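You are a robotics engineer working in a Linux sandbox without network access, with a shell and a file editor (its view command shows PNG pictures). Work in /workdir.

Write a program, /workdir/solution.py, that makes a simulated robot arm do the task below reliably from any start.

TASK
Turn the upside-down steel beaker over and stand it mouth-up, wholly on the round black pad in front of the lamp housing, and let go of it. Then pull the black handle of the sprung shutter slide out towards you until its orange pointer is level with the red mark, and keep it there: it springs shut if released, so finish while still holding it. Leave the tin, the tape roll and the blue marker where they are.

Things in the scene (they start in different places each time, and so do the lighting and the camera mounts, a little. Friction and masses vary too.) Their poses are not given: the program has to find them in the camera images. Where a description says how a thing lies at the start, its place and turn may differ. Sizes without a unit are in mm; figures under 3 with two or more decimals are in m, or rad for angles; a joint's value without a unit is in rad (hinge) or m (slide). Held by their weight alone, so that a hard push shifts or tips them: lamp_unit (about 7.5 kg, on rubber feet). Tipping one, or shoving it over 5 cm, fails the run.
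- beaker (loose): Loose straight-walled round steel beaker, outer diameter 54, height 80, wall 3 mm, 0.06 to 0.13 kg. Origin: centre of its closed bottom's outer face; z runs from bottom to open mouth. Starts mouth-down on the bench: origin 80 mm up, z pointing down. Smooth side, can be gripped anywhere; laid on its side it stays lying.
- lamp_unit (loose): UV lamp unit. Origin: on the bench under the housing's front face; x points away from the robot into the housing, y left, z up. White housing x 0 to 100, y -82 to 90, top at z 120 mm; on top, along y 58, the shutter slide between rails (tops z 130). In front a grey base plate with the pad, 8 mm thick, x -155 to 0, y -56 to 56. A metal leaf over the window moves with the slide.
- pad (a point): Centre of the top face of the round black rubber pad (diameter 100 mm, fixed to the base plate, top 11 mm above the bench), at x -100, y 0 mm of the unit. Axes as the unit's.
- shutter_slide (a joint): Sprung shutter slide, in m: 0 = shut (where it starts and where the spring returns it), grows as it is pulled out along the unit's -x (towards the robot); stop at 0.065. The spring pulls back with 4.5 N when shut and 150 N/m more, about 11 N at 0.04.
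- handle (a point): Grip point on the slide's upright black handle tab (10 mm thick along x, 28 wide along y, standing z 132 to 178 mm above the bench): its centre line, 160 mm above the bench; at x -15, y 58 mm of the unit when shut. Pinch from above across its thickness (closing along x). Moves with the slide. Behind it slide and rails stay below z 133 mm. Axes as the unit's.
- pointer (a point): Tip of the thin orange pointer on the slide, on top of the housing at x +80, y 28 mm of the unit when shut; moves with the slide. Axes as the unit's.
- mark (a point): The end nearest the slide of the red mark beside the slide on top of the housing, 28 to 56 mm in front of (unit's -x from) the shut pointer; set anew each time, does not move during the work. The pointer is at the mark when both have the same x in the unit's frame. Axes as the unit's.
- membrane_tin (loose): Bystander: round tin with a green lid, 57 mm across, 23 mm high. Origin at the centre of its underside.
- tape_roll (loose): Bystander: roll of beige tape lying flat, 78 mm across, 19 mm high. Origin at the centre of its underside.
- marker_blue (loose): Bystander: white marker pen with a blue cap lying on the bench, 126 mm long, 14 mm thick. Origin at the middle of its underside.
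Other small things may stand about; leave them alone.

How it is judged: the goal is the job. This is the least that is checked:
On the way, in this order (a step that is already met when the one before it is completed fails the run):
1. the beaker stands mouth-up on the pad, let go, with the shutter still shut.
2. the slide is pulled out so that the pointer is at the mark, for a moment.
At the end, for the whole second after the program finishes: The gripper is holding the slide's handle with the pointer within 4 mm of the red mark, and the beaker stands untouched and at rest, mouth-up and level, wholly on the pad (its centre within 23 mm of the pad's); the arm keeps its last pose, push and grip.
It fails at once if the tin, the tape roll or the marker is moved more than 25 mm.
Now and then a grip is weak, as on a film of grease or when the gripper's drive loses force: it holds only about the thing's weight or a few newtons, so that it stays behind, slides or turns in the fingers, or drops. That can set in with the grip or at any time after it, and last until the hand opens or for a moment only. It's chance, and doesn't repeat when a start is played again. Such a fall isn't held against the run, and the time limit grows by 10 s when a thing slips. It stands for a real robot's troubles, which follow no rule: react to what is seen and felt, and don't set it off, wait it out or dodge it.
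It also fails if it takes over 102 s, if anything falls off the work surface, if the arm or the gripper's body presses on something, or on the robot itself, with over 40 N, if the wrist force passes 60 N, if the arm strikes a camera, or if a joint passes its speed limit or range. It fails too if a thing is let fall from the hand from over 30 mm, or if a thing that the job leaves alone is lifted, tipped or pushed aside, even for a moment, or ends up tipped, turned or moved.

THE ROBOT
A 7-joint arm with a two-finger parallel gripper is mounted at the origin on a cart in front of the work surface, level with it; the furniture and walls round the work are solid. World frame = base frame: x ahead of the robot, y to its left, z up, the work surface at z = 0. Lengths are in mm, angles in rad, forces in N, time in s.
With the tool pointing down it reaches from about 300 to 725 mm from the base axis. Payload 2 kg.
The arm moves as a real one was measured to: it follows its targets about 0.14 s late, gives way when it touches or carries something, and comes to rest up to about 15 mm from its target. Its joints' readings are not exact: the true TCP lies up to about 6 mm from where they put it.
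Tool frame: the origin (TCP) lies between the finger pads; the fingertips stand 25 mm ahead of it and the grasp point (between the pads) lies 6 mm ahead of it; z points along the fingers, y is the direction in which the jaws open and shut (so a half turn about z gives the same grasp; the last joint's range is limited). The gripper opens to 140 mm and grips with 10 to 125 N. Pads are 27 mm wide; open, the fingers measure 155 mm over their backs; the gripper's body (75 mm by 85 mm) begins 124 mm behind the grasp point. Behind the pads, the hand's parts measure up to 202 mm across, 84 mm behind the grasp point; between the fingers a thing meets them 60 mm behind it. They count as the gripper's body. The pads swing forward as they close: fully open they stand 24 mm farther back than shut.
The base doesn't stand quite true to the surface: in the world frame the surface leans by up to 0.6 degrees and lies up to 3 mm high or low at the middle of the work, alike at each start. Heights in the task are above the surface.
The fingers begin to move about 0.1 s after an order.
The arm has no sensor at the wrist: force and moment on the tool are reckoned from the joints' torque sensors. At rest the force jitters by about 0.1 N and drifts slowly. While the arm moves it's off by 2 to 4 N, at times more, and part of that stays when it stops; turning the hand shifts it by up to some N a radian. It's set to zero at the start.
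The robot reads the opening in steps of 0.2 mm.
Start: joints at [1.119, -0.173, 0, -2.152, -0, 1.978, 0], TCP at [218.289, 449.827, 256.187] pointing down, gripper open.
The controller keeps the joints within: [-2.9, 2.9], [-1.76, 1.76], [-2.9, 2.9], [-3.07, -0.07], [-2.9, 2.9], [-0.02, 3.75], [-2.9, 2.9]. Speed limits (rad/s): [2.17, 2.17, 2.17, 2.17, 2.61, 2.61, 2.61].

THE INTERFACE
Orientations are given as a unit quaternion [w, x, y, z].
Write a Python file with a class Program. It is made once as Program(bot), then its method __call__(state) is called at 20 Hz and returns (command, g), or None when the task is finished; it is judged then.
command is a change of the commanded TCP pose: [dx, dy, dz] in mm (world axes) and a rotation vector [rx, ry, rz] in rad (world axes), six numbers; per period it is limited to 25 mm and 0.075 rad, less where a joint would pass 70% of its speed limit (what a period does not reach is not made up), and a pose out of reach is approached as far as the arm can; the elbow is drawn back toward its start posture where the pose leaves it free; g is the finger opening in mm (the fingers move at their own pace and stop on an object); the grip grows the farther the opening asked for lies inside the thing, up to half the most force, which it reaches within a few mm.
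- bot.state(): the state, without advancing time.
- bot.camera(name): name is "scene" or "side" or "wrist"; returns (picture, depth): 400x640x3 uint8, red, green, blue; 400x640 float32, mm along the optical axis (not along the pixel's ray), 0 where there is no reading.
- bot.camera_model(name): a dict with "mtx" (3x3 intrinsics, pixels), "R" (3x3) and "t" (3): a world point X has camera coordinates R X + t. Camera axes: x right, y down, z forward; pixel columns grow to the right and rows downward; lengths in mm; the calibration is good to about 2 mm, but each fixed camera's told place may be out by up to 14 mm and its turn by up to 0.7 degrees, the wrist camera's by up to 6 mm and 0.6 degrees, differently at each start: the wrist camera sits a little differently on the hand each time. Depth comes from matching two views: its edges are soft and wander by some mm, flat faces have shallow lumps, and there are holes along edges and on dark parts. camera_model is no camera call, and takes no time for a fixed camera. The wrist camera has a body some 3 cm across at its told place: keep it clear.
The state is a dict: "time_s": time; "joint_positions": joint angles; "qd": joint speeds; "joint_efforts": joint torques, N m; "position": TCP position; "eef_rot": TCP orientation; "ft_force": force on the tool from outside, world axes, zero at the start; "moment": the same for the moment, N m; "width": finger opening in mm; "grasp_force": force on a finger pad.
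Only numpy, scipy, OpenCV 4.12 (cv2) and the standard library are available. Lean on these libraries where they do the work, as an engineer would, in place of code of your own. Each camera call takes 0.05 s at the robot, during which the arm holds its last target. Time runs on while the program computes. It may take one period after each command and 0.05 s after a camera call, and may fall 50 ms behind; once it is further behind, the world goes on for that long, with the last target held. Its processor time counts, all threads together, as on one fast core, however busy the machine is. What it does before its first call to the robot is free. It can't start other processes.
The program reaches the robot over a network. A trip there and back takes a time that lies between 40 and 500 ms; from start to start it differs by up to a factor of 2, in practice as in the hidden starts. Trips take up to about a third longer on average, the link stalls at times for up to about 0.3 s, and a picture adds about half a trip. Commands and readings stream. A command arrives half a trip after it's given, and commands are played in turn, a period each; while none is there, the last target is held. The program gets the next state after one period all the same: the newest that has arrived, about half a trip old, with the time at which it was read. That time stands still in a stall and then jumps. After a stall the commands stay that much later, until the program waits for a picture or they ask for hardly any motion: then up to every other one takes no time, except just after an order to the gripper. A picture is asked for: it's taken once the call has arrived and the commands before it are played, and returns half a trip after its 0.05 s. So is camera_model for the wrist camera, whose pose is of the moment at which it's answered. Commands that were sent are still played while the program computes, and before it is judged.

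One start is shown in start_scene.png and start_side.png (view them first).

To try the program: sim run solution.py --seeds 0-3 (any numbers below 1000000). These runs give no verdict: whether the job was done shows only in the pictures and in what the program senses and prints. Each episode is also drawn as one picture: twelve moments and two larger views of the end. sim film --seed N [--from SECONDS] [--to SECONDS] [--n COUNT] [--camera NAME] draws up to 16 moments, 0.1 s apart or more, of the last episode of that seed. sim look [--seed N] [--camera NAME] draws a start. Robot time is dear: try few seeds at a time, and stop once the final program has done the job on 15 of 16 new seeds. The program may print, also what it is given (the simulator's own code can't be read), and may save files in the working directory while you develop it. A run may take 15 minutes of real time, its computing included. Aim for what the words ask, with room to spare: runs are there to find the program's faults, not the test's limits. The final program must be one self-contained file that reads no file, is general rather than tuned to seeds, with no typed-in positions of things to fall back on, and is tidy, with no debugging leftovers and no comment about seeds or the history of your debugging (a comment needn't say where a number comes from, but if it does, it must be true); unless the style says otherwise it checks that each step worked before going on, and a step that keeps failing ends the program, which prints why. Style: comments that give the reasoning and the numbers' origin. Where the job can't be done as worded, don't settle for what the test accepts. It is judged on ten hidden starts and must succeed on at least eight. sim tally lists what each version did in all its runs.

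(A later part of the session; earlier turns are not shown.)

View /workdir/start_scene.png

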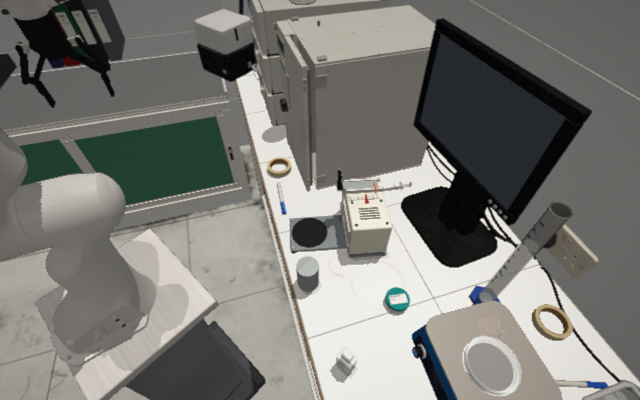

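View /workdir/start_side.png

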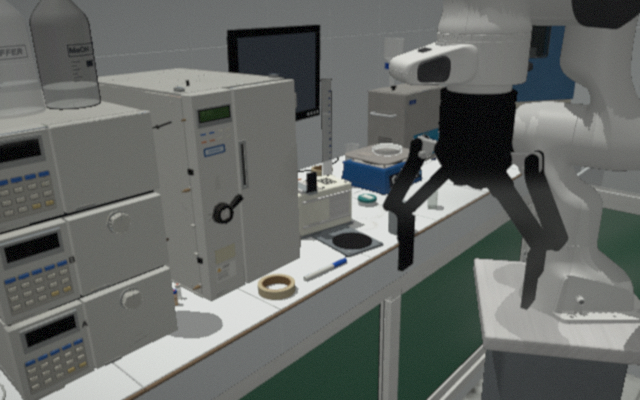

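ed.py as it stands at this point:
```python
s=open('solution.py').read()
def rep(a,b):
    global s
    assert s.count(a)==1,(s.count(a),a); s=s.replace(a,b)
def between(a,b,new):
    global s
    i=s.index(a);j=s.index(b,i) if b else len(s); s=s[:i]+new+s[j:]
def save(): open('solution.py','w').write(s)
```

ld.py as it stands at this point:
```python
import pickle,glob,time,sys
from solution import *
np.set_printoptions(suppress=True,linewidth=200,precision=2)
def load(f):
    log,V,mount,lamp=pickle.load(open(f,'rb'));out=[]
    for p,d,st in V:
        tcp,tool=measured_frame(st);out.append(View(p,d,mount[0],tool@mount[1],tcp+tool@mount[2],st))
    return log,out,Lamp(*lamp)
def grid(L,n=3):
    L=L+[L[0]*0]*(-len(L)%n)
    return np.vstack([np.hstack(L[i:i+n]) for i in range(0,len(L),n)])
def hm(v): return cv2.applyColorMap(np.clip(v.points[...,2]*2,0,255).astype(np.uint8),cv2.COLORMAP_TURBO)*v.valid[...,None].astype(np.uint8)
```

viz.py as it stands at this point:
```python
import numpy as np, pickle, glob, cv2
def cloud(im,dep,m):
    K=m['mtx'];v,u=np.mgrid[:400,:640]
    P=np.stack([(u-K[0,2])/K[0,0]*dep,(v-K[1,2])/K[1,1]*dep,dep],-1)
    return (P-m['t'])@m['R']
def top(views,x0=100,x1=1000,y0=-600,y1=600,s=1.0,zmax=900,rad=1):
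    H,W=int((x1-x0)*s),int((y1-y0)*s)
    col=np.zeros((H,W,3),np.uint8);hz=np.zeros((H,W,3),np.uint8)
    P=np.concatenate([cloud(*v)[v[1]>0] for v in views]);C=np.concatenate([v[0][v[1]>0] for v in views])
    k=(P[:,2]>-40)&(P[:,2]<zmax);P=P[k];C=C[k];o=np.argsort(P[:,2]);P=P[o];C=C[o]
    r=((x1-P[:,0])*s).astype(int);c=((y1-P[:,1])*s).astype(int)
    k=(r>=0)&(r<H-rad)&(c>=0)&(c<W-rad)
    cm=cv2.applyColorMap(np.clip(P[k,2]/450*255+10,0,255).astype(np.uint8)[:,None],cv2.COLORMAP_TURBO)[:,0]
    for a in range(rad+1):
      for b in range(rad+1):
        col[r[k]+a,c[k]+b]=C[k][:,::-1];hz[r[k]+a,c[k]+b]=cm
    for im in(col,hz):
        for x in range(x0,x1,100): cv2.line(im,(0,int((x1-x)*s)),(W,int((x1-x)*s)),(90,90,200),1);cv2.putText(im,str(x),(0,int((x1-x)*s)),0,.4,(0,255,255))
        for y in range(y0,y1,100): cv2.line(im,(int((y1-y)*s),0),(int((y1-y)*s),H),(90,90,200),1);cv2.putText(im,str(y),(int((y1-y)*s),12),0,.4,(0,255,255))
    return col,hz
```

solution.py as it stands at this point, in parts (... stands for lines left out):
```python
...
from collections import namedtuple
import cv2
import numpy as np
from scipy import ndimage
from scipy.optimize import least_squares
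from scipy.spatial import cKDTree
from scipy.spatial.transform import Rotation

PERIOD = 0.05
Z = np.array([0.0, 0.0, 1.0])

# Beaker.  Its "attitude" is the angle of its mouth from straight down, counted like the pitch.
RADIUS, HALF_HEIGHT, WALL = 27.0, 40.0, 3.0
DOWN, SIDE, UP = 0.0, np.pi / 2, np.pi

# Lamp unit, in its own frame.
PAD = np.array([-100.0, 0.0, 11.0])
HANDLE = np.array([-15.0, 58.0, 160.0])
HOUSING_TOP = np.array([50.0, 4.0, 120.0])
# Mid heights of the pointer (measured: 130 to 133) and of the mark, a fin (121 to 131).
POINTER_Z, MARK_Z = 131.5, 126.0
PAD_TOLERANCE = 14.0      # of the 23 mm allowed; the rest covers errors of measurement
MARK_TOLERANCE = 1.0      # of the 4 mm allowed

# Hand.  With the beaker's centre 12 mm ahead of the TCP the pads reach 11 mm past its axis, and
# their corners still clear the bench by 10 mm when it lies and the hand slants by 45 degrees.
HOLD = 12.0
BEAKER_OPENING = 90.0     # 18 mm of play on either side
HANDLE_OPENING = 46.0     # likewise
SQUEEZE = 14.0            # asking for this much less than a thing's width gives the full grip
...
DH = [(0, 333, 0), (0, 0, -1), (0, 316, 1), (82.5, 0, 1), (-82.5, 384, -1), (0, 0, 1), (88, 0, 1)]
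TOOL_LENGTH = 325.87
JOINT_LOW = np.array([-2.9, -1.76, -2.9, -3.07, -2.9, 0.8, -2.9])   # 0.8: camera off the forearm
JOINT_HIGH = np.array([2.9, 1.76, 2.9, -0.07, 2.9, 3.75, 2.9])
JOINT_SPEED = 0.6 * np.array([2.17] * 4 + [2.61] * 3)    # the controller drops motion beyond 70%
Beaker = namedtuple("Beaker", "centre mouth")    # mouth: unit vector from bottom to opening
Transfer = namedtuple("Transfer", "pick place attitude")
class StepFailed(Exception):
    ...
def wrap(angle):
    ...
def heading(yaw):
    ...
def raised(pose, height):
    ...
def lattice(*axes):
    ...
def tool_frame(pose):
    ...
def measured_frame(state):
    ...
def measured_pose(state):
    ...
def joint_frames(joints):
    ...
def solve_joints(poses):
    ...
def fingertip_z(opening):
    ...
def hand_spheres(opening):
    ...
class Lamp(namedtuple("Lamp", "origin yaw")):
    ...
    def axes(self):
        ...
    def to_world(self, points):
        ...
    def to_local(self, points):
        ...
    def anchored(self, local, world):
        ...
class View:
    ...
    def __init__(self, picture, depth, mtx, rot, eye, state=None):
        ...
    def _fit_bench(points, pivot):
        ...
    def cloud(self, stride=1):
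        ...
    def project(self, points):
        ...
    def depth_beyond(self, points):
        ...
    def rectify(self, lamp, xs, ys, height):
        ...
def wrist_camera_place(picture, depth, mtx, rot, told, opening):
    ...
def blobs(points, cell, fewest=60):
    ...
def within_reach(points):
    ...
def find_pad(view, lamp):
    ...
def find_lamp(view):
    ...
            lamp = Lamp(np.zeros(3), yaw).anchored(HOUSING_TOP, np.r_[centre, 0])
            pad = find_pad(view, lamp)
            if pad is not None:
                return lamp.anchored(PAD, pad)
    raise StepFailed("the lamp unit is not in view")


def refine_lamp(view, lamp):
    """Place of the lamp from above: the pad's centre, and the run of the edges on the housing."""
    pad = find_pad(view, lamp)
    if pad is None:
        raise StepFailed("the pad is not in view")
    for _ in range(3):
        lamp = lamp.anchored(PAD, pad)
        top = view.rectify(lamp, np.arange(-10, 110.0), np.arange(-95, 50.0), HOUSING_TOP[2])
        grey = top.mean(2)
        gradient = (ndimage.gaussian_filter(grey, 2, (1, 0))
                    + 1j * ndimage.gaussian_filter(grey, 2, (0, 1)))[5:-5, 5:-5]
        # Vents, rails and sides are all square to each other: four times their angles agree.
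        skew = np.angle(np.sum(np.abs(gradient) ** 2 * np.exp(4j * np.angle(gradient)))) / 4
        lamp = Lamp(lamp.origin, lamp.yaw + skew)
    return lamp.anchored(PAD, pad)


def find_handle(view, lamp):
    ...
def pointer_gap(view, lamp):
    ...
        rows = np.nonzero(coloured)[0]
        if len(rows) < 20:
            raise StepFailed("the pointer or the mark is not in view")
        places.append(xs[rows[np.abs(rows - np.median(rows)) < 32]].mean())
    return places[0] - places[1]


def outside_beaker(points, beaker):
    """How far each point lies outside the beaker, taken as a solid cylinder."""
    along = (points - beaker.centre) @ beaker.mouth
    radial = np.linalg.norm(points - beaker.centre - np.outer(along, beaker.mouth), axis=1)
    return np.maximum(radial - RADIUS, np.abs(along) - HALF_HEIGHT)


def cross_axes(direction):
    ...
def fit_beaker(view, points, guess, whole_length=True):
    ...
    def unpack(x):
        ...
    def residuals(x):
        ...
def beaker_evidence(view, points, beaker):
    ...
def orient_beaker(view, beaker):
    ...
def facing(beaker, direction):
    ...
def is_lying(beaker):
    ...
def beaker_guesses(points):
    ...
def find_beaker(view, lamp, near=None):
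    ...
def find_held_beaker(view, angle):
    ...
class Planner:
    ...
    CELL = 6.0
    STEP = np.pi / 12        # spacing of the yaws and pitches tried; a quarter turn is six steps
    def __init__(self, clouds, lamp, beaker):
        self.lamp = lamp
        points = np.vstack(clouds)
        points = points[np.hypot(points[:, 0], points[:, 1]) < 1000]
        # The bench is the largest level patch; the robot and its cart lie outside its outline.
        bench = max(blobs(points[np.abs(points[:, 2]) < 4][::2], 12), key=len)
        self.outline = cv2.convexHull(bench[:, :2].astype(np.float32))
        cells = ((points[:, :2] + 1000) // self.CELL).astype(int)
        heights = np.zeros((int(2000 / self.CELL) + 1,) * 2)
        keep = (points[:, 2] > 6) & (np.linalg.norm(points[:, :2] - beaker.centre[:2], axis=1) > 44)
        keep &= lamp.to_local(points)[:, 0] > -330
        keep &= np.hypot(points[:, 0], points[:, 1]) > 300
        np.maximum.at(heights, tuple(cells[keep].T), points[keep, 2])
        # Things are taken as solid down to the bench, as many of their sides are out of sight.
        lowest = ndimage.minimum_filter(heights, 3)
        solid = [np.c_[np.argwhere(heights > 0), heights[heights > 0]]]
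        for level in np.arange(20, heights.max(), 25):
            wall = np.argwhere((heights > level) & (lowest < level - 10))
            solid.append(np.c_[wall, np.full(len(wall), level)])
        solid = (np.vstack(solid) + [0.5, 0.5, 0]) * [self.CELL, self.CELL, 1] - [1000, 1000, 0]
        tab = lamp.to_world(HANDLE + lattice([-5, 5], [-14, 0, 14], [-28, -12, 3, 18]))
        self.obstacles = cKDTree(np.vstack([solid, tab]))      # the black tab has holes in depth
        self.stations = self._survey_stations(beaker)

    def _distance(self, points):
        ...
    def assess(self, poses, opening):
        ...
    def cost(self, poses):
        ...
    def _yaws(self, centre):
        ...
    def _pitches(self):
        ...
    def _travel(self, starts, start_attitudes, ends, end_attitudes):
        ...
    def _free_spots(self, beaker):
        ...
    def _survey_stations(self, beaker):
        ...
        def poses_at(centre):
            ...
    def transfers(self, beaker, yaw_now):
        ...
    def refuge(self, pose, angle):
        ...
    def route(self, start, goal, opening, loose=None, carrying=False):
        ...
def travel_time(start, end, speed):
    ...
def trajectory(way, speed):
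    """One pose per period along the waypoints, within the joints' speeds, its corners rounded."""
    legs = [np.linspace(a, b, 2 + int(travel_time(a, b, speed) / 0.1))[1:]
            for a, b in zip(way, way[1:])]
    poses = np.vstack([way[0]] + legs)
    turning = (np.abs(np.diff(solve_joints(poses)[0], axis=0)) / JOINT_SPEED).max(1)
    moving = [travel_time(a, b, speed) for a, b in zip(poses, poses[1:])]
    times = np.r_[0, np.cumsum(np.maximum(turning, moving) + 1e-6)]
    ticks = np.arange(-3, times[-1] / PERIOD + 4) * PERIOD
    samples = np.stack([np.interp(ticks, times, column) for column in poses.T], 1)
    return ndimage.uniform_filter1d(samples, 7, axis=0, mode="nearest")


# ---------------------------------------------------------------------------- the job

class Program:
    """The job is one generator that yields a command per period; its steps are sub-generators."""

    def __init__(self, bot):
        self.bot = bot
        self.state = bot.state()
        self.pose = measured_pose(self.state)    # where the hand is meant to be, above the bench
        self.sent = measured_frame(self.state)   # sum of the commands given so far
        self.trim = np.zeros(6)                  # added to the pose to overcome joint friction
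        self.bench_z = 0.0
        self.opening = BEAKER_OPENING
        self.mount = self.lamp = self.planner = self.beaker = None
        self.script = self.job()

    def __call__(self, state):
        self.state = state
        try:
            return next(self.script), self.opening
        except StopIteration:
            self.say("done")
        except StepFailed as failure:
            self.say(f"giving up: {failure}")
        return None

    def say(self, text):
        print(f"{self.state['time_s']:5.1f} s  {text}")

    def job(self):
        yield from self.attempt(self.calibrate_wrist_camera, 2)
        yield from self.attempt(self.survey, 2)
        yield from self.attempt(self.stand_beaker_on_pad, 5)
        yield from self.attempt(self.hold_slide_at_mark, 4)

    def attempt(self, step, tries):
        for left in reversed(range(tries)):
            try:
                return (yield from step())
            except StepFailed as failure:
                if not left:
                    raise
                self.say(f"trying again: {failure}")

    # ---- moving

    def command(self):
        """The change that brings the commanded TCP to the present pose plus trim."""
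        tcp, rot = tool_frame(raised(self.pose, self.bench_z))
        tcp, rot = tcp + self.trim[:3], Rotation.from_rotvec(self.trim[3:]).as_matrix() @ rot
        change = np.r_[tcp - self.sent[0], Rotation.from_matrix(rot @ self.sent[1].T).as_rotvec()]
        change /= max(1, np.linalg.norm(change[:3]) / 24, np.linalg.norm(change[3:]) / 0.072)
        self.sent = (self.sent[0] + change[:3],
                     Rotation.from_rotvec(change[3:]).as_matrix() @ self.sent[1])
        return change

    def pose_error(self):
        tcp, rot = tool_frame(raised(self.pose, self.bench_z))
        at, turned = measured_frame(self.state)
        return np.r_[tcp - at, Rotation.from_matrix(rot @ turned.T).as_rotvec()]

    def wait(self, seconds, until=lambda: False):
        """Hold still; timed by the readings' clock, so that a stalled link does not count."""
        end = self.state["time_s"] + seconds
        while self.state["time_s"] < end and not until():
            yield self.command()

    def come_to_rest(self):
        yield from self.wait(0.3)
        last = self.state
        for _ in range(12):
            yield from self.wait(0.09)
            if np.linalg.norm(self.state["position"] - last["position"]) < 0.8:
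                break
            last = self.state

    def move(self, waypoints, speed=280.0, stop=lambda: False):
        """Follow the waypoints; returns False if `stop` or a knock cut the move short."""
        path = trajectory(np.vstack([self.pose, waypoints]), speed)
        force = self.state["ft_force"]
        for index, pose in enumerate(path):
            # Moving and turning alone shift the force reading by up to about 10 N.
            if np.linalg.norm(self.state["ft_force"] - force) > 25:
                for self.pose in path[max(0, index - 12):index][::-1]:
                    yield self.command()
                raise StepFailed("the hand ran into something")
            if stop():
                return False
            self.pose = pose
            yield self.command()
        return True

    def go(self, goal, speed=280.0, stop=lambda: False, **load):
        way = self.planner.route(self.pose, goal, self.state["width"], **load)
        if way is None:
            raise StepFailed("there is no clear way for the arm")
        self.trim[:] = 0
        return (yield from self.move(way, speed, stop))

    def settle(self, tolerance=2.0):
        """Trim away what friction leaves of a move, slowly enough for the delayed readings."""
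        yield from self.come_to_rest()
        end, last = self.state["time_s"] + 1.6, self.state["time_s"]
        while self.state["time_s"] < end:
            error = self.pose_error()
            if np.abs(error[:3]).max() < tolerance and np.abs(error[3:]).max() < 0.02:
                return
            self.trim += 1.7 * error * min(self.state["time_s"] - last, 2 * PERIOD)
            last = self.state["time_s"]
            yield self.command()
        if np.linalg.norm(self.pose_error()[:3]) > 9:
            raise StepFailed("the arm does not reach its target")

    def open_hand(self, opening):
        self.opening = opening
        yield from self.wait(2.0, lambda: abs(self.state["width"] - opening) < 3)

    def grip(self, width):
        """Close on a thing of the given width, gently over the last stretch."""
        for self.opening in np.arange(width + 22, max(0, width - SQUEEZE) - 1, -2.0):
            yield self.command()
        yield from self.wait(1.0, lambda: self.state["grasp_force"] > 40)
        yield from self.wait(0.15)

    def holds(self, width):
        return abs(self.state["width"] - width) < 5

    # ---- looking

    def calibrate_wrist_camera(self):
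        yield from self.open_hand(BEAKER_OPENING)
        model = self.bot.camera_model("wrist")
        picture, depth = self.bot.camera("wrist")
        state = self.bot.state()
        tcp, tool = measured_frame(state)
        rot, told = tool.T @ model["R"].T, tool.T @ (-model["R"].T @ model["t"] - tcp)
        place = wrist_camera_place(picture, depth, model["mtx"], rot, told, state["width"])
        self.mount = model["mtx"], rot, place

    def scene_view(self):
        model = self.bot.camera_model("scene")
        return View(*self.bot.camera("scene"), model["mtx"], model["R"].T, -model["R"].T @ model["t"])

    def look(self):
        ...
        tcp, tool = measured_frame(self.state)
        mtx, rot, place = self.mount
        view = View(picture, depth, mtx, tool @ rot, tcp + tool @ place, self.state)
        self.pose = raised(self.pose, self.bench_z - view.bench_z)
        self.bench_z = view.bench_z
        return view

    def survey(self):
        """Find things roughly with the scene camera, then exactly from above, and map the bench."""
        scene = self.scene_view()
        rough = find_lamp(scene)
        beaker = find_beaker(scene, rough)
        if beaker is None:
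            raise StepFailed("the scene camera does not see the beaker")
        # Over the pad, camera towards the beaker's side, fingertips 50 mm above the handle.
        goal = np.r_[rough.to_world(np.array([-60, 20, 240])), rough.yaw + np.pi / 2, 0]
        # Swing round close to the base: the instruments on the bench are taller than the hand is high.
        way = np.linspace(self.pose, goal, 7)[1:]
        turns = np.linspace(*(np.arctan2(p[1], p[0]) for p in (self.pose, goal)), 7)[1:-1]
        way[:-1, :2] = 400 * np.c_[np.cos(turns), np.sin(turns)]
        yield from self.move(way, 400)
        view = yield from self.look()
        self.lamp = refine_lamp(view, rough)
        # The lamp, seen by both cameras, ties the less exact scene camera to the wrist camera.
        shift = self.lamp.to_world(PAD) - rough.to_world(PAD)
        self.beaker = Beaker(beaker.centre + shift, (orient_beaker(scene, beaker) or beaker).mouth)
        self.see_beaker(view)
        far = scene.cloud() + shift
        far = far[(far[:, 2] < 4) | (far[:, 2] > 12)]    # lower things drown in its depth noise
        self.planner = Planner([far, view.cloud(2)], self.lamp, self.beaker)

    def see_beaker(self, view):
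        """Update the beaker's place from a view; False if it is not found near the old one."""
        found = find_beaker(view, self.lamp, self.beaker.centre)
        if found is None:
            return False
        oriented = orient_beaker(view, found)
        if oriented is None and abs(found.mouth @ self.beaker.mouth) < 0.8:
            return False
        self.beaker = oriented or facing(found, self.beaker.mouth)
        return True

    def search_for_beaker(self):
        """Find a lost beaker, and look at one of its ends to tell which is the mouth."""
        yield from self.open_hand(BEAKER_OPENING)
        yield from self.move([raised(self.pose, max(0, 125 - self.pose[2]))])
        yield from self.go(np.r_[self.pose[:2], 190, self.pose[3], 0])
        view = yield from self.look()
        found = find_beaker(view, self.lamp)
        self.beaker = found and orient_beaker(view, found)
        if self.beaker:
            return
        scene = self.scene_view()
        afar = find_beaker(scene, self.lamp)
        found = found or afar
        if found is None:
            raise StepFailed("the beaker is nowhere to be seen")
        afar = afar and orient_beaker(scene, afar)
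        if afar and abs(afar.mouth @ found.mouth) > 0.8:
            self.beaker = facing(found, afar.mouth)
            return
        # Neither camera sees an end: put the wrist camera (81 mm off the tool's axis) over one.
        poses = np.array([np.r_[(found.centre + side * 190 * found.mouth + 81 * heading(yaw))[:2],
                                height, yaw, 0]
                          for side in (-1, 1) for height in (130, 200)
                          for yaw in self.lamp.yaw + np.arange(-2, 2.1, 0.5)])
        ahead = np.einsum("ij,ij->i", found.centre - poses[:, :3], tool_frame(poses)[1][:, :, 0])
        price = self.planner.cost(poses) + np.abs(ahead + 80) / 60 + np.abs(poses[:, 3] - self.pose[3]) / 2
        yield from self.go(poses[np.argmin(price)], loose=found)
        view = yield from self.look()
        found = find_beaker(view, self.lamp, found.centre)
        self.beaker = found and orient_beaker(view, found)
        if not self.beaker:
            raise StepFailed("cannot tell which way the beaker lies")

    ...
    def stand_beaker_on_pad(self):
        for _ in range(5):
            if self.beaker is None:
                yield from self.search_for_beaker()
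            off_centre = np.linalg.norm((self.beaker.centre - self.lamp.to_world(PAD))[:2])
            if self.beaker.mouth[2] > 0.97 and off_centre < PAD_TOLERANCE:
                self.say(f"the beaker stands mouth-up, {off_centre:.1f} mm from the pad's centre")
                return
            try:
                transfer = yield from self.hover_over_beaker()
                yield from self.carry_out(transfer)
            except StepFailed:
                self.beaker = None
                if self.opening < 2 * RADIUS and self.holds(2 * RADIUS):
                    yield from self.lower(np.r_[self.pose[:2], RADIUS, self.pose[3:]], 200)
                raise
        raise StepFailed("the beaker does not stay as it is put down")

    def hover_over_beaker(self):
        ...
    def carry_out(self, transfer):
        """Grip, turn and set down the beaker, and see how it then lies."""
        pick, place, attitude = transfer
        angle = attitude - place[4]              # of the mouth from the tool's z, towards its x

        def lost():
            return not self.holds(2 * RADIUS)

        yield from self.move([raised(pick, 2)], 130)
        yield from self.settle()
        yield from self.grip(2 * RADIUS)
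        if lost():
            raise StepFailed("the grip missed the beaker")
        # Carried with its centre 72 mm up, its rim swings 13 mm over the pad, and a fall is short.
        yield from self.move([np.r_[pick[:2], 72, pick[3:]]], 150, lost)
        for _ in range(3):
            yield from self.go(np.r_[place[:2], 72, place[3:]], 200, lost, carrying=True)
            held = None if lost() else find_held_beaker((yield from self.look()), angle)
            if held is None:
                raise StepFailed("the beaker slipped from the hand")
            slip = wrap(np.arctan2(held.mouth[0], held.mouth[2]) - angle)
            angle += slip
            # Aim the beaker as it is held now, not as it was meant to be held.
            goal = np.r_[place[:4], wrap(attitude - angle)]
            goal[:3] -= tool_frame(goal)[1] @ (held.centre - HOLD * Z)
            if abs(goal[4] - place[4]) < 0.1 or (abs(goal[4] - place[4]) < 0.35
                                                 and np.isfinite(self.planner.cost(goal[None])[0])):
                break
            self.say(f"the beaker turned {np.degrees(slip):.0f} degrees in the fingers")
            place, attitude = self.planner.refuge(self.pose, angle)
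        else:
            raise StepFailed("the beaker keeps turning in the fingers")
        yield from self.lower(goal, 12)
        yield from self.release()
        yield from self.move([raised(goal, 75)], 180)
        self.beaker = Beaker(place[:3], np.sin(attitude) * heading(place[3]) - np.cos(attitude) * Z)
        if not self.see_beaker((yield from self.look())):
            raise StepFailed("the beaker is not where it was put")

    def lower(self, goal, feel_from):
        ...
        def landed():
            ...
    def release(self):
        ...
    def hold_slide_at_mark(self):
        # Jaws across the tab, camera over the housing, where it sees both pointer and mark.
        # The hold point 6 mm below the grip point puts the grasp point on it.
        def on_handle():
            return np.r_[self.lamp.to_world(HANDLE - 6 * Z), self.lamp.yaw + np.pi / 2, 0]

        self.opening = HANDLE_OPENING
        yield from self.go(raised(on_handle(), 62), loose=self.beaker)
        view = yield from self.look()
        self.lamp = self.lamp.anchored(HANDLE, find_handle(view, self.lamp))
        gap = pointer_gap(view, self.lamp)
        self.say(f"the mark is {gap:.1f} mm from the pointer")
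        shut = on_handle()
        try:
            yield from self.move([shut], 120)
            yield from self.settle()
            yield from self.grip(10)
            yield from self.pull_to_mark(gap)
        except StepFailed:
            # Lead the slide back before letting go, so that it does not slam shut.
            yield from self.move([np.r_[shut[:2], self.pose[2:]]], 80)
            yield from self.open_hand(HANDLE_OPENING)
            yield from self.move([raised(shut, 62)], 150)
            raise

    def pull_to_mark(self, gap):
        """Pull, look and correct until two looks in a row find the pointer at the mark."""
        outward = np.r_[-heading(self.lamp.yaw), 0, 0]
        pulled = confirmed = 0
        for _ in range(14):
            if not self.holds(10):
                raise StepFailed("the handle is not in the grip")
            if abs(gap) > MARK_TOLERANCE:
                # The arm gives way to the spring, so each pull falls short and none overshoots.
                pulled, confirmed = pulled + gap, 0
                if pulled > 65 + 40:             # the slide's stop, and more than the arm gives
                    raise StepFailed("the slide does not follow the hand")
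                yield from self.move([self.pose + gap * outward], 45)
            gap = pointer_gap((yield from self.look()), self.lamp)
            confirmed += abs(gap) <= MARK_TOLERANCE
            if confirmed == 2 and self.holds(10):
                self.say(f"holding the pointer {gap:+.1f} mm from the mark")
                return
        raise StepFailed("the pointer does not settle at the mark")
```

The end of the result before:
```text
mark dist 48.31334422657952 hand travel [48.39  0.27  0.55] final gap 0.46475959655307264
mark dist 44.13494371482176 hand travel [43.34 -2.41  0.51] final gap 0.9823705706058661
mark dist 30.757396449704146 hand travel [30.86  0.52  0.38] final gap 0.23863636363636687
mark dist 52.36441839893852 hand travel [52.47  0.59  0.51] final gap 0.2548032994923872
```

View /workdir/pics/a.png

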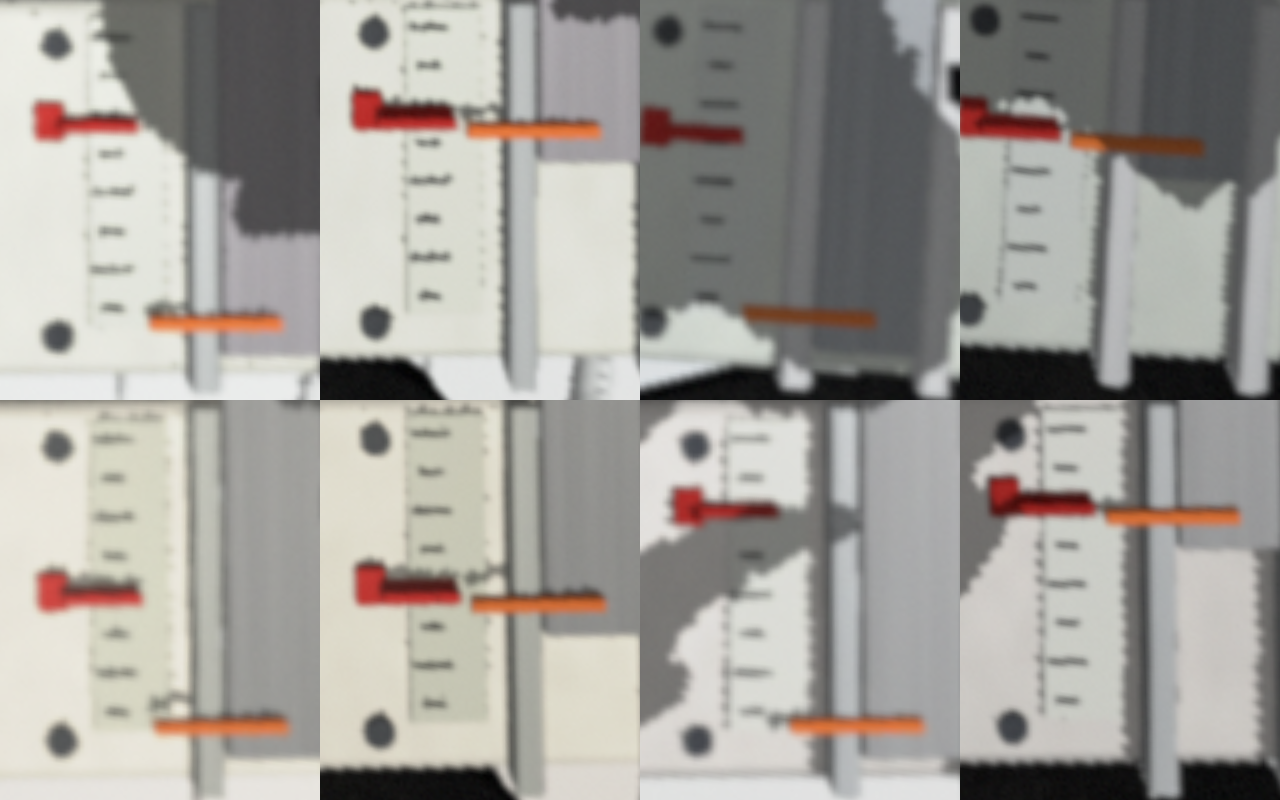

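```bash
cd /workdir; python3 - <<'E'
from ed import *
rep('''# Mid heights of the pointer (measured: 130 to 133) and of the mark, a fin (121 to 131).
POINTER_Z, MARK_Z = 131.5, 126.0
''','''POINTER = np.array([80.0, 28.0, 131.5])     # its tip when shut; measured to span z 130 to 133
MARK_Z = 126.0                              # the mark is a fin, measured to span z 121 to 131
ORANGE, RED = 21, 1                         # their hues in the pictures, in degrees
''')
between('def refine_lamp','def outside_beaker','''def coloured_points(view, lamp, xs, ys, height, hue):
    """Those x, y of a grid on top of the housing that show a strong colour of the given hue."""
    patch = view.rectify(lamp, xs, ys, height).astype(np.float32)
    hues, saturation, value = cv2.split(cv2.cvtColor(patch, cv2.COLOR_RGB2HSV))
    labels, count = ndimage.label((np.abs((hues - hue + 180) % 360 - 180) < 11)
                                  & (saturation > 0.42) & (value > 30))
    sizes = np.bincount(labels.ravel())[1:]
    if not count or sizes.max() < 30:
        raise StepFailed("the pointer or the mark is not in view")
    return lattice(xs, ys)[labels.ravel() == 1 + sizes.argmax()]


def find_pointer_tip(view, lamp):
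    """Tip of the shut pointer, in the frame of a lamp whose place is only roughly right."""
    xs, ys = POINTER[0] + np.arange(-25, 30, 0.5), POINTER[1] + np.arange(-35, 60, 0.5)
    bar = coloured_points(view, lamp, xs, ys, POINTER[2], ORANGE)
    return np.array([bar[:, 0].mean(), np.percentile(bar[:, 1], 1), POINTER[2]])


def refine_lamp(view, lamp):
    """Place of the lamp from its pad and pointer: 18 cm apart, they fix its turn to half a degree."""
    pad = find_pad(view, lamp)
    if pad is None:
        raise StepFailed("the pad is not in view")
    lamp = lamp.anchored(PAD, pad)
    seen, drawn = find_pointer_tip(view, lamp) - PAD, POINTER - PAD
    skew = np.arctan2(seen[1], seen[0]) - np.arctan2(drawn[1], drawn[0])
    return Lamp(lamp.origin, lamp.yaw + skew).anchored(PAD, pad)


def find_handle(view, lamp):
    """Grip point of the shut handle: x from the top of its tab, y from the sharper pointer tip."""
    local = lamp.to_local(view.cloud())
    top = local[(np.abs(local - [HANDLE[0], HANDLE[1], 176]) < [25, 30, 6]).all(1)]
    if len(top) < 30:
        raise StepFailed("the handle is not in view")
    y = HANDLE[1] + find_pointer_tip(view, lamp)[1] - POINTER[1]
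    return lamp.to_world(np.array([np.percentile(top[:, 0], [2, 98]).mean(), y, HANDLE[2]]))


def pointer_gap(view, lamp):
    """How much farther the slide must come out for the pointer to be level with the mark."""
    xs = np.arange(0, 100, 0.25)
    # Each is read on a strip across it, at its own height, which takes out the parallax.
    pointer = coloured_points(view, lamp, xs, np.arange(31, 43), POINTER[2], ORANGE)
    mark = coloured_points(view, lamp, xs, np.arange(11, 21), MARK_Z, RED)
    return pointer[:, 0].mean() - mark[:, 0].mean()


''')
rep('''        keep &= lamp.to_local(points)[:, 0] > -330
        keep &= np.hypot(points[:, 0], points[:, 1]) > 300
''','')
rep("# The bench is the largest level patch; the robot and its cart lie outside its outline.","# The bench is the largest level patch.")
rep("        yield from self.attempt(self.survey, 2)\n","""        cloud = yield from self.attempt(self.survey_from_afar, 3)
        yield from self.swing_over_lamp()
        yield from self.attempt(lambda: self.survey_from_above(cloud), 3)
""")
between('    def survey(self)','    def see_beaker','''    def survey_from_afar(self):
        """Find lamp and beaker with the scene camera; returns its points other than the robot's."""
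        yield self.command()
        scene = self.scene_view()
        self.lamp = find_lamp(scene)
        found = find_beaker(scene, self.lamp)
        self.beaker = found and orient_beaker(scene, found)
        if not self.beaker:
            raise StepFailed("the scene camera does not see the beaker")
        cloud = scene.cloud()
        robot = np.linalg.norm(cloud[:, :2], axis=1) < 300
        robot |= np.linalg.norm(cloud[:, :2] - 0.8 * self.pose[:2], axis=1) < 280
        noise = (cloud[:, 2] > 4) & (cloud[:, 2] < 12)       # lumps of the bench, at this range
        return cloud[~(robot | noise)]

    def overlook(self):
        """Pose over the pad, the fingertips well above the handle, that shows the whole lamp."""
        return np.r_[self.lamp.to_world(np.array([-60, 20, 240])), self.lamp.yaw + np.pi / 2, 0]

    def swing_over_lamp(self):
        """Go round close to the base, as the instruments on the bench stand higher than the hand."""
        way = np.linspace(self.pose, self.overlook(), 7)
        azimuths = np.linspace(*np.arctan2(way[[0, -1], 1], way[[0, -1], 0]), 7)[1:-1]
        way[1:-1, :2] = 400 * np.c_[np.cos(azimuths), np.sin(azimuths)]
        yield from self.move(way[1:], 400)

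    def survey_from_above(self, cloud):
        """Measure lamp and beaker with the wrist camera, and map the bench from both cameras."""
        view = yield from self.look()
        rough, self.lamp = self.lamp, refine_lamp(view, self.lamp)
        # The pad, seen by both, ties the less exact scene camera to the wrist camera.
        shift = self.lamp.to_world(PAD) - rough.to_world(PAD)
        self.beaker = Beaker(self.beaker.centre + shift, self.beaker.mouth)
        self.see_beaker(view)                    # if it is out of this view, the rough place will do
        self.planner = Planner([cloud + shift, view.cloud(2)], self.lamp, self.beaker)

''')
between('    def grip(self','    # ---- looking','''    def grip(self, width):
        """Close gently on a thing of the given width; if the grip feels weak, take it afresh."""
        for _ in range(3):
            for self.opening in np.arange(width + 22, max(0, width - SQUEEZE) - 1, -2.0):
                yield self.command()
            yield from self.wait(1.2, self.firm)
            yield from self.wait(0.15)
            if not self.holds(width):
                raise StepFailed(f"the fingers closed to {self.state['width']:.0f} mm, not {width:.0f}")
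            if self.firm():
                return
            self.say("the grip is weak")
            yield from self.open_hand(width + 36)
        raise StepFailed("the grip stays weak")

    def holds(self, width):
        return abs(self.state["width"] - (width - 1)) < 4     # the pads give by up to 2.5 mm

    def firm(self):
        return self.state["grasp_force"] > 30                 # a sound grip reads about 62 N

''')
rep('''        if lost():
            raise StepFailed("the grip missed the beaker")
''','')
rep('''        yield from self.move([np.r_[pick[:2], 72, pick[3:]]], 150, lost)
''','''        yield from self.move([np.r_[pick[:2], CARRY_HEIGHT, pick[3:]]], 150, lost)
        held = yield from self.see_held_beaker(angle)
        if np.linalg.norm(held.centre - HOLD * Z) > 12:
            raise StepFailed("the beaker slid in the fingers as they lifted it")
''')
rep("        # Carried with its centre 72 mm up, its rim swings 13 mm over the pad, and a fall is short.\n","")
rep("DOWN, SIDE, UP = 0.0, np.pi / 2, np.pi\n","DOWN, SIDE, UP = 0.0, np.pi / 2, np.pi\nCARRY_HEIGHT = 72.0       # of its centre: the rim swings 13 mm over the pad, and any fall is short\n")
rep("np.r_[place[:2], 72, place[3:]]","np.r_[place[:2], CARRY_HEIGHT, place[3:]]")
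rep('''            held = None if lost() else find_held_beaker((yield from self.look()), angle)
            if held is None:
                raise StepFailed("the beaker slipped from the hand")
''','''            held = yield from self.see_held_beaker(angle)
''')
rep('    def search_for_beaker','''    def see_held_beaker(self, angle):
        held = self.holds(2 * RADIUS) and find_held_beaker((yield from self.look()), angle)
        if not held:
            raise StepFailed("the beaker slipped from the hand")
        return held

    def search_for_beaker''')
rep('''        yield from self.open_hand(BEAKER_OPENING)
        yield from self.move([raised(self.pose, max(0, 125 - self.pose[2]))])
''','''        yield from self.move([raised(self.pose, max(0, 125 - self.pose[2]))])
        yield from self.open_hand(BEAKER_OPENING)
''')
rep('''                    yield from self.lower(np.r_[self.pose[:2], RADIUS, self.pose[3:]], 200)
''','''                    yield from self.lower(np.r_[self.pose[:2], RADIUS, self.pose[3:]], 200)
                    yield from self.release()
''')
rep('''            # Lead the slide back before letting go, so that it does not slam shut.
            yield from self.move([np.r_[shut[:2], self.pose[2:]]], 80)
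            yield from self.open_hand(HANDLE_OPENING)
            yield from self.move([raised(shut, 62)], 150)
''','''            if self.state["width"] > 4:
                # The tab is still between the fingers: lead it back, so that it does not slam shut.
                yield from self.move([np.r_[shut[:2], self.pose[2:]]], 80)
                yield from self.come_to_rest()
                yield from self.open_hand(HANDLE_OPENING)
            yield from self.move([raised(self.pose, 62)], 150)
''')
rep('''            if not self.holds(10):
                raise StepFailed("the handle is not in the grip")
''','')
rep('''            confirmed += abs(gap) <= MARK_TOLERANCE
            if confirmed == 2 and self.holds(10):''','''            if not (self.holds(10) and self.firm()):
                raise StepFailed("the grip on the handle gave way")
            confirmed += abs(gap) <= MARK_TOLERANCE
            if confirmed == 2:''')
save()
E
python3 - <<'E'
from ld import *
for f in sorted(glob.glob('data/r_*')):
    log,V,L=load(f);L2=refine_lamp(V[0],L);h=[v for v in V if 40<v.state['width']<50][-1];H=find_handle(h,L2);L3=L2.anchored(HANDLE,H)
    print(L.yaw,L2.yaw,L2.to_local(H),find_pointer_tip(V[0],L2),find_pointer_tip(h,L3),pointer_gap(h,L3),pointer_gap(V[-1],L3))
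# everything seen by wrist vs. what the map has
import viz
d=pickle.load(open(sorted(glob.glob('data/p0*'))[0],'rb'))
def tv(v): return (v.picture,v.depth*v.valid,dict(mtx=v.mtx,R=v.rot.T,t=-v.rot.T@v.eye))
allv=[v for f in sorted(glob.glob('data/r_*')) for v in load(f)[1][:7]]
a=viz.top([d['scene'],tv(V[0])],-200,900,-1100,300,.7)[1];b=viz.top([tv(v) for v in allv],-200,900,-1100,300,.7)[1]
cv2.imwrite('pics/a.png',np.hstack([a,b]))
E
```

View /workdir/pics/a.png

```text
-0.5112246791614573 -0.5047947087855214 [-15.64  57.   160.  ] [ 79.17  28.   131.5 ] [ 80.38  28.   131.5 ] 48.437543066322135 0.5492525492525502
-0.6980815432141375 -0.7648920255473198 [-14.66  59.   160.  ] [ 79.88  28.36 131.5 ] [ 79.98  28.   131.5 ] 42.56888544891641 -0.40359619325678153
-0.5364714889688348 -0.5256926992493842 [-15.35  57.5  160.  ] [ 80.56  28.   131.5 ] [ 81.23  28.   131.5 ] 30.982352941176472 0.5144375144375104
-0.567831374173567 -0.5622776940096069 [-15.7  57.  160. ] [ 80.13  28.   131.5 ] [ 81.07  28.   131.5 ] 52.4924520069808 0.4017022613065322
```

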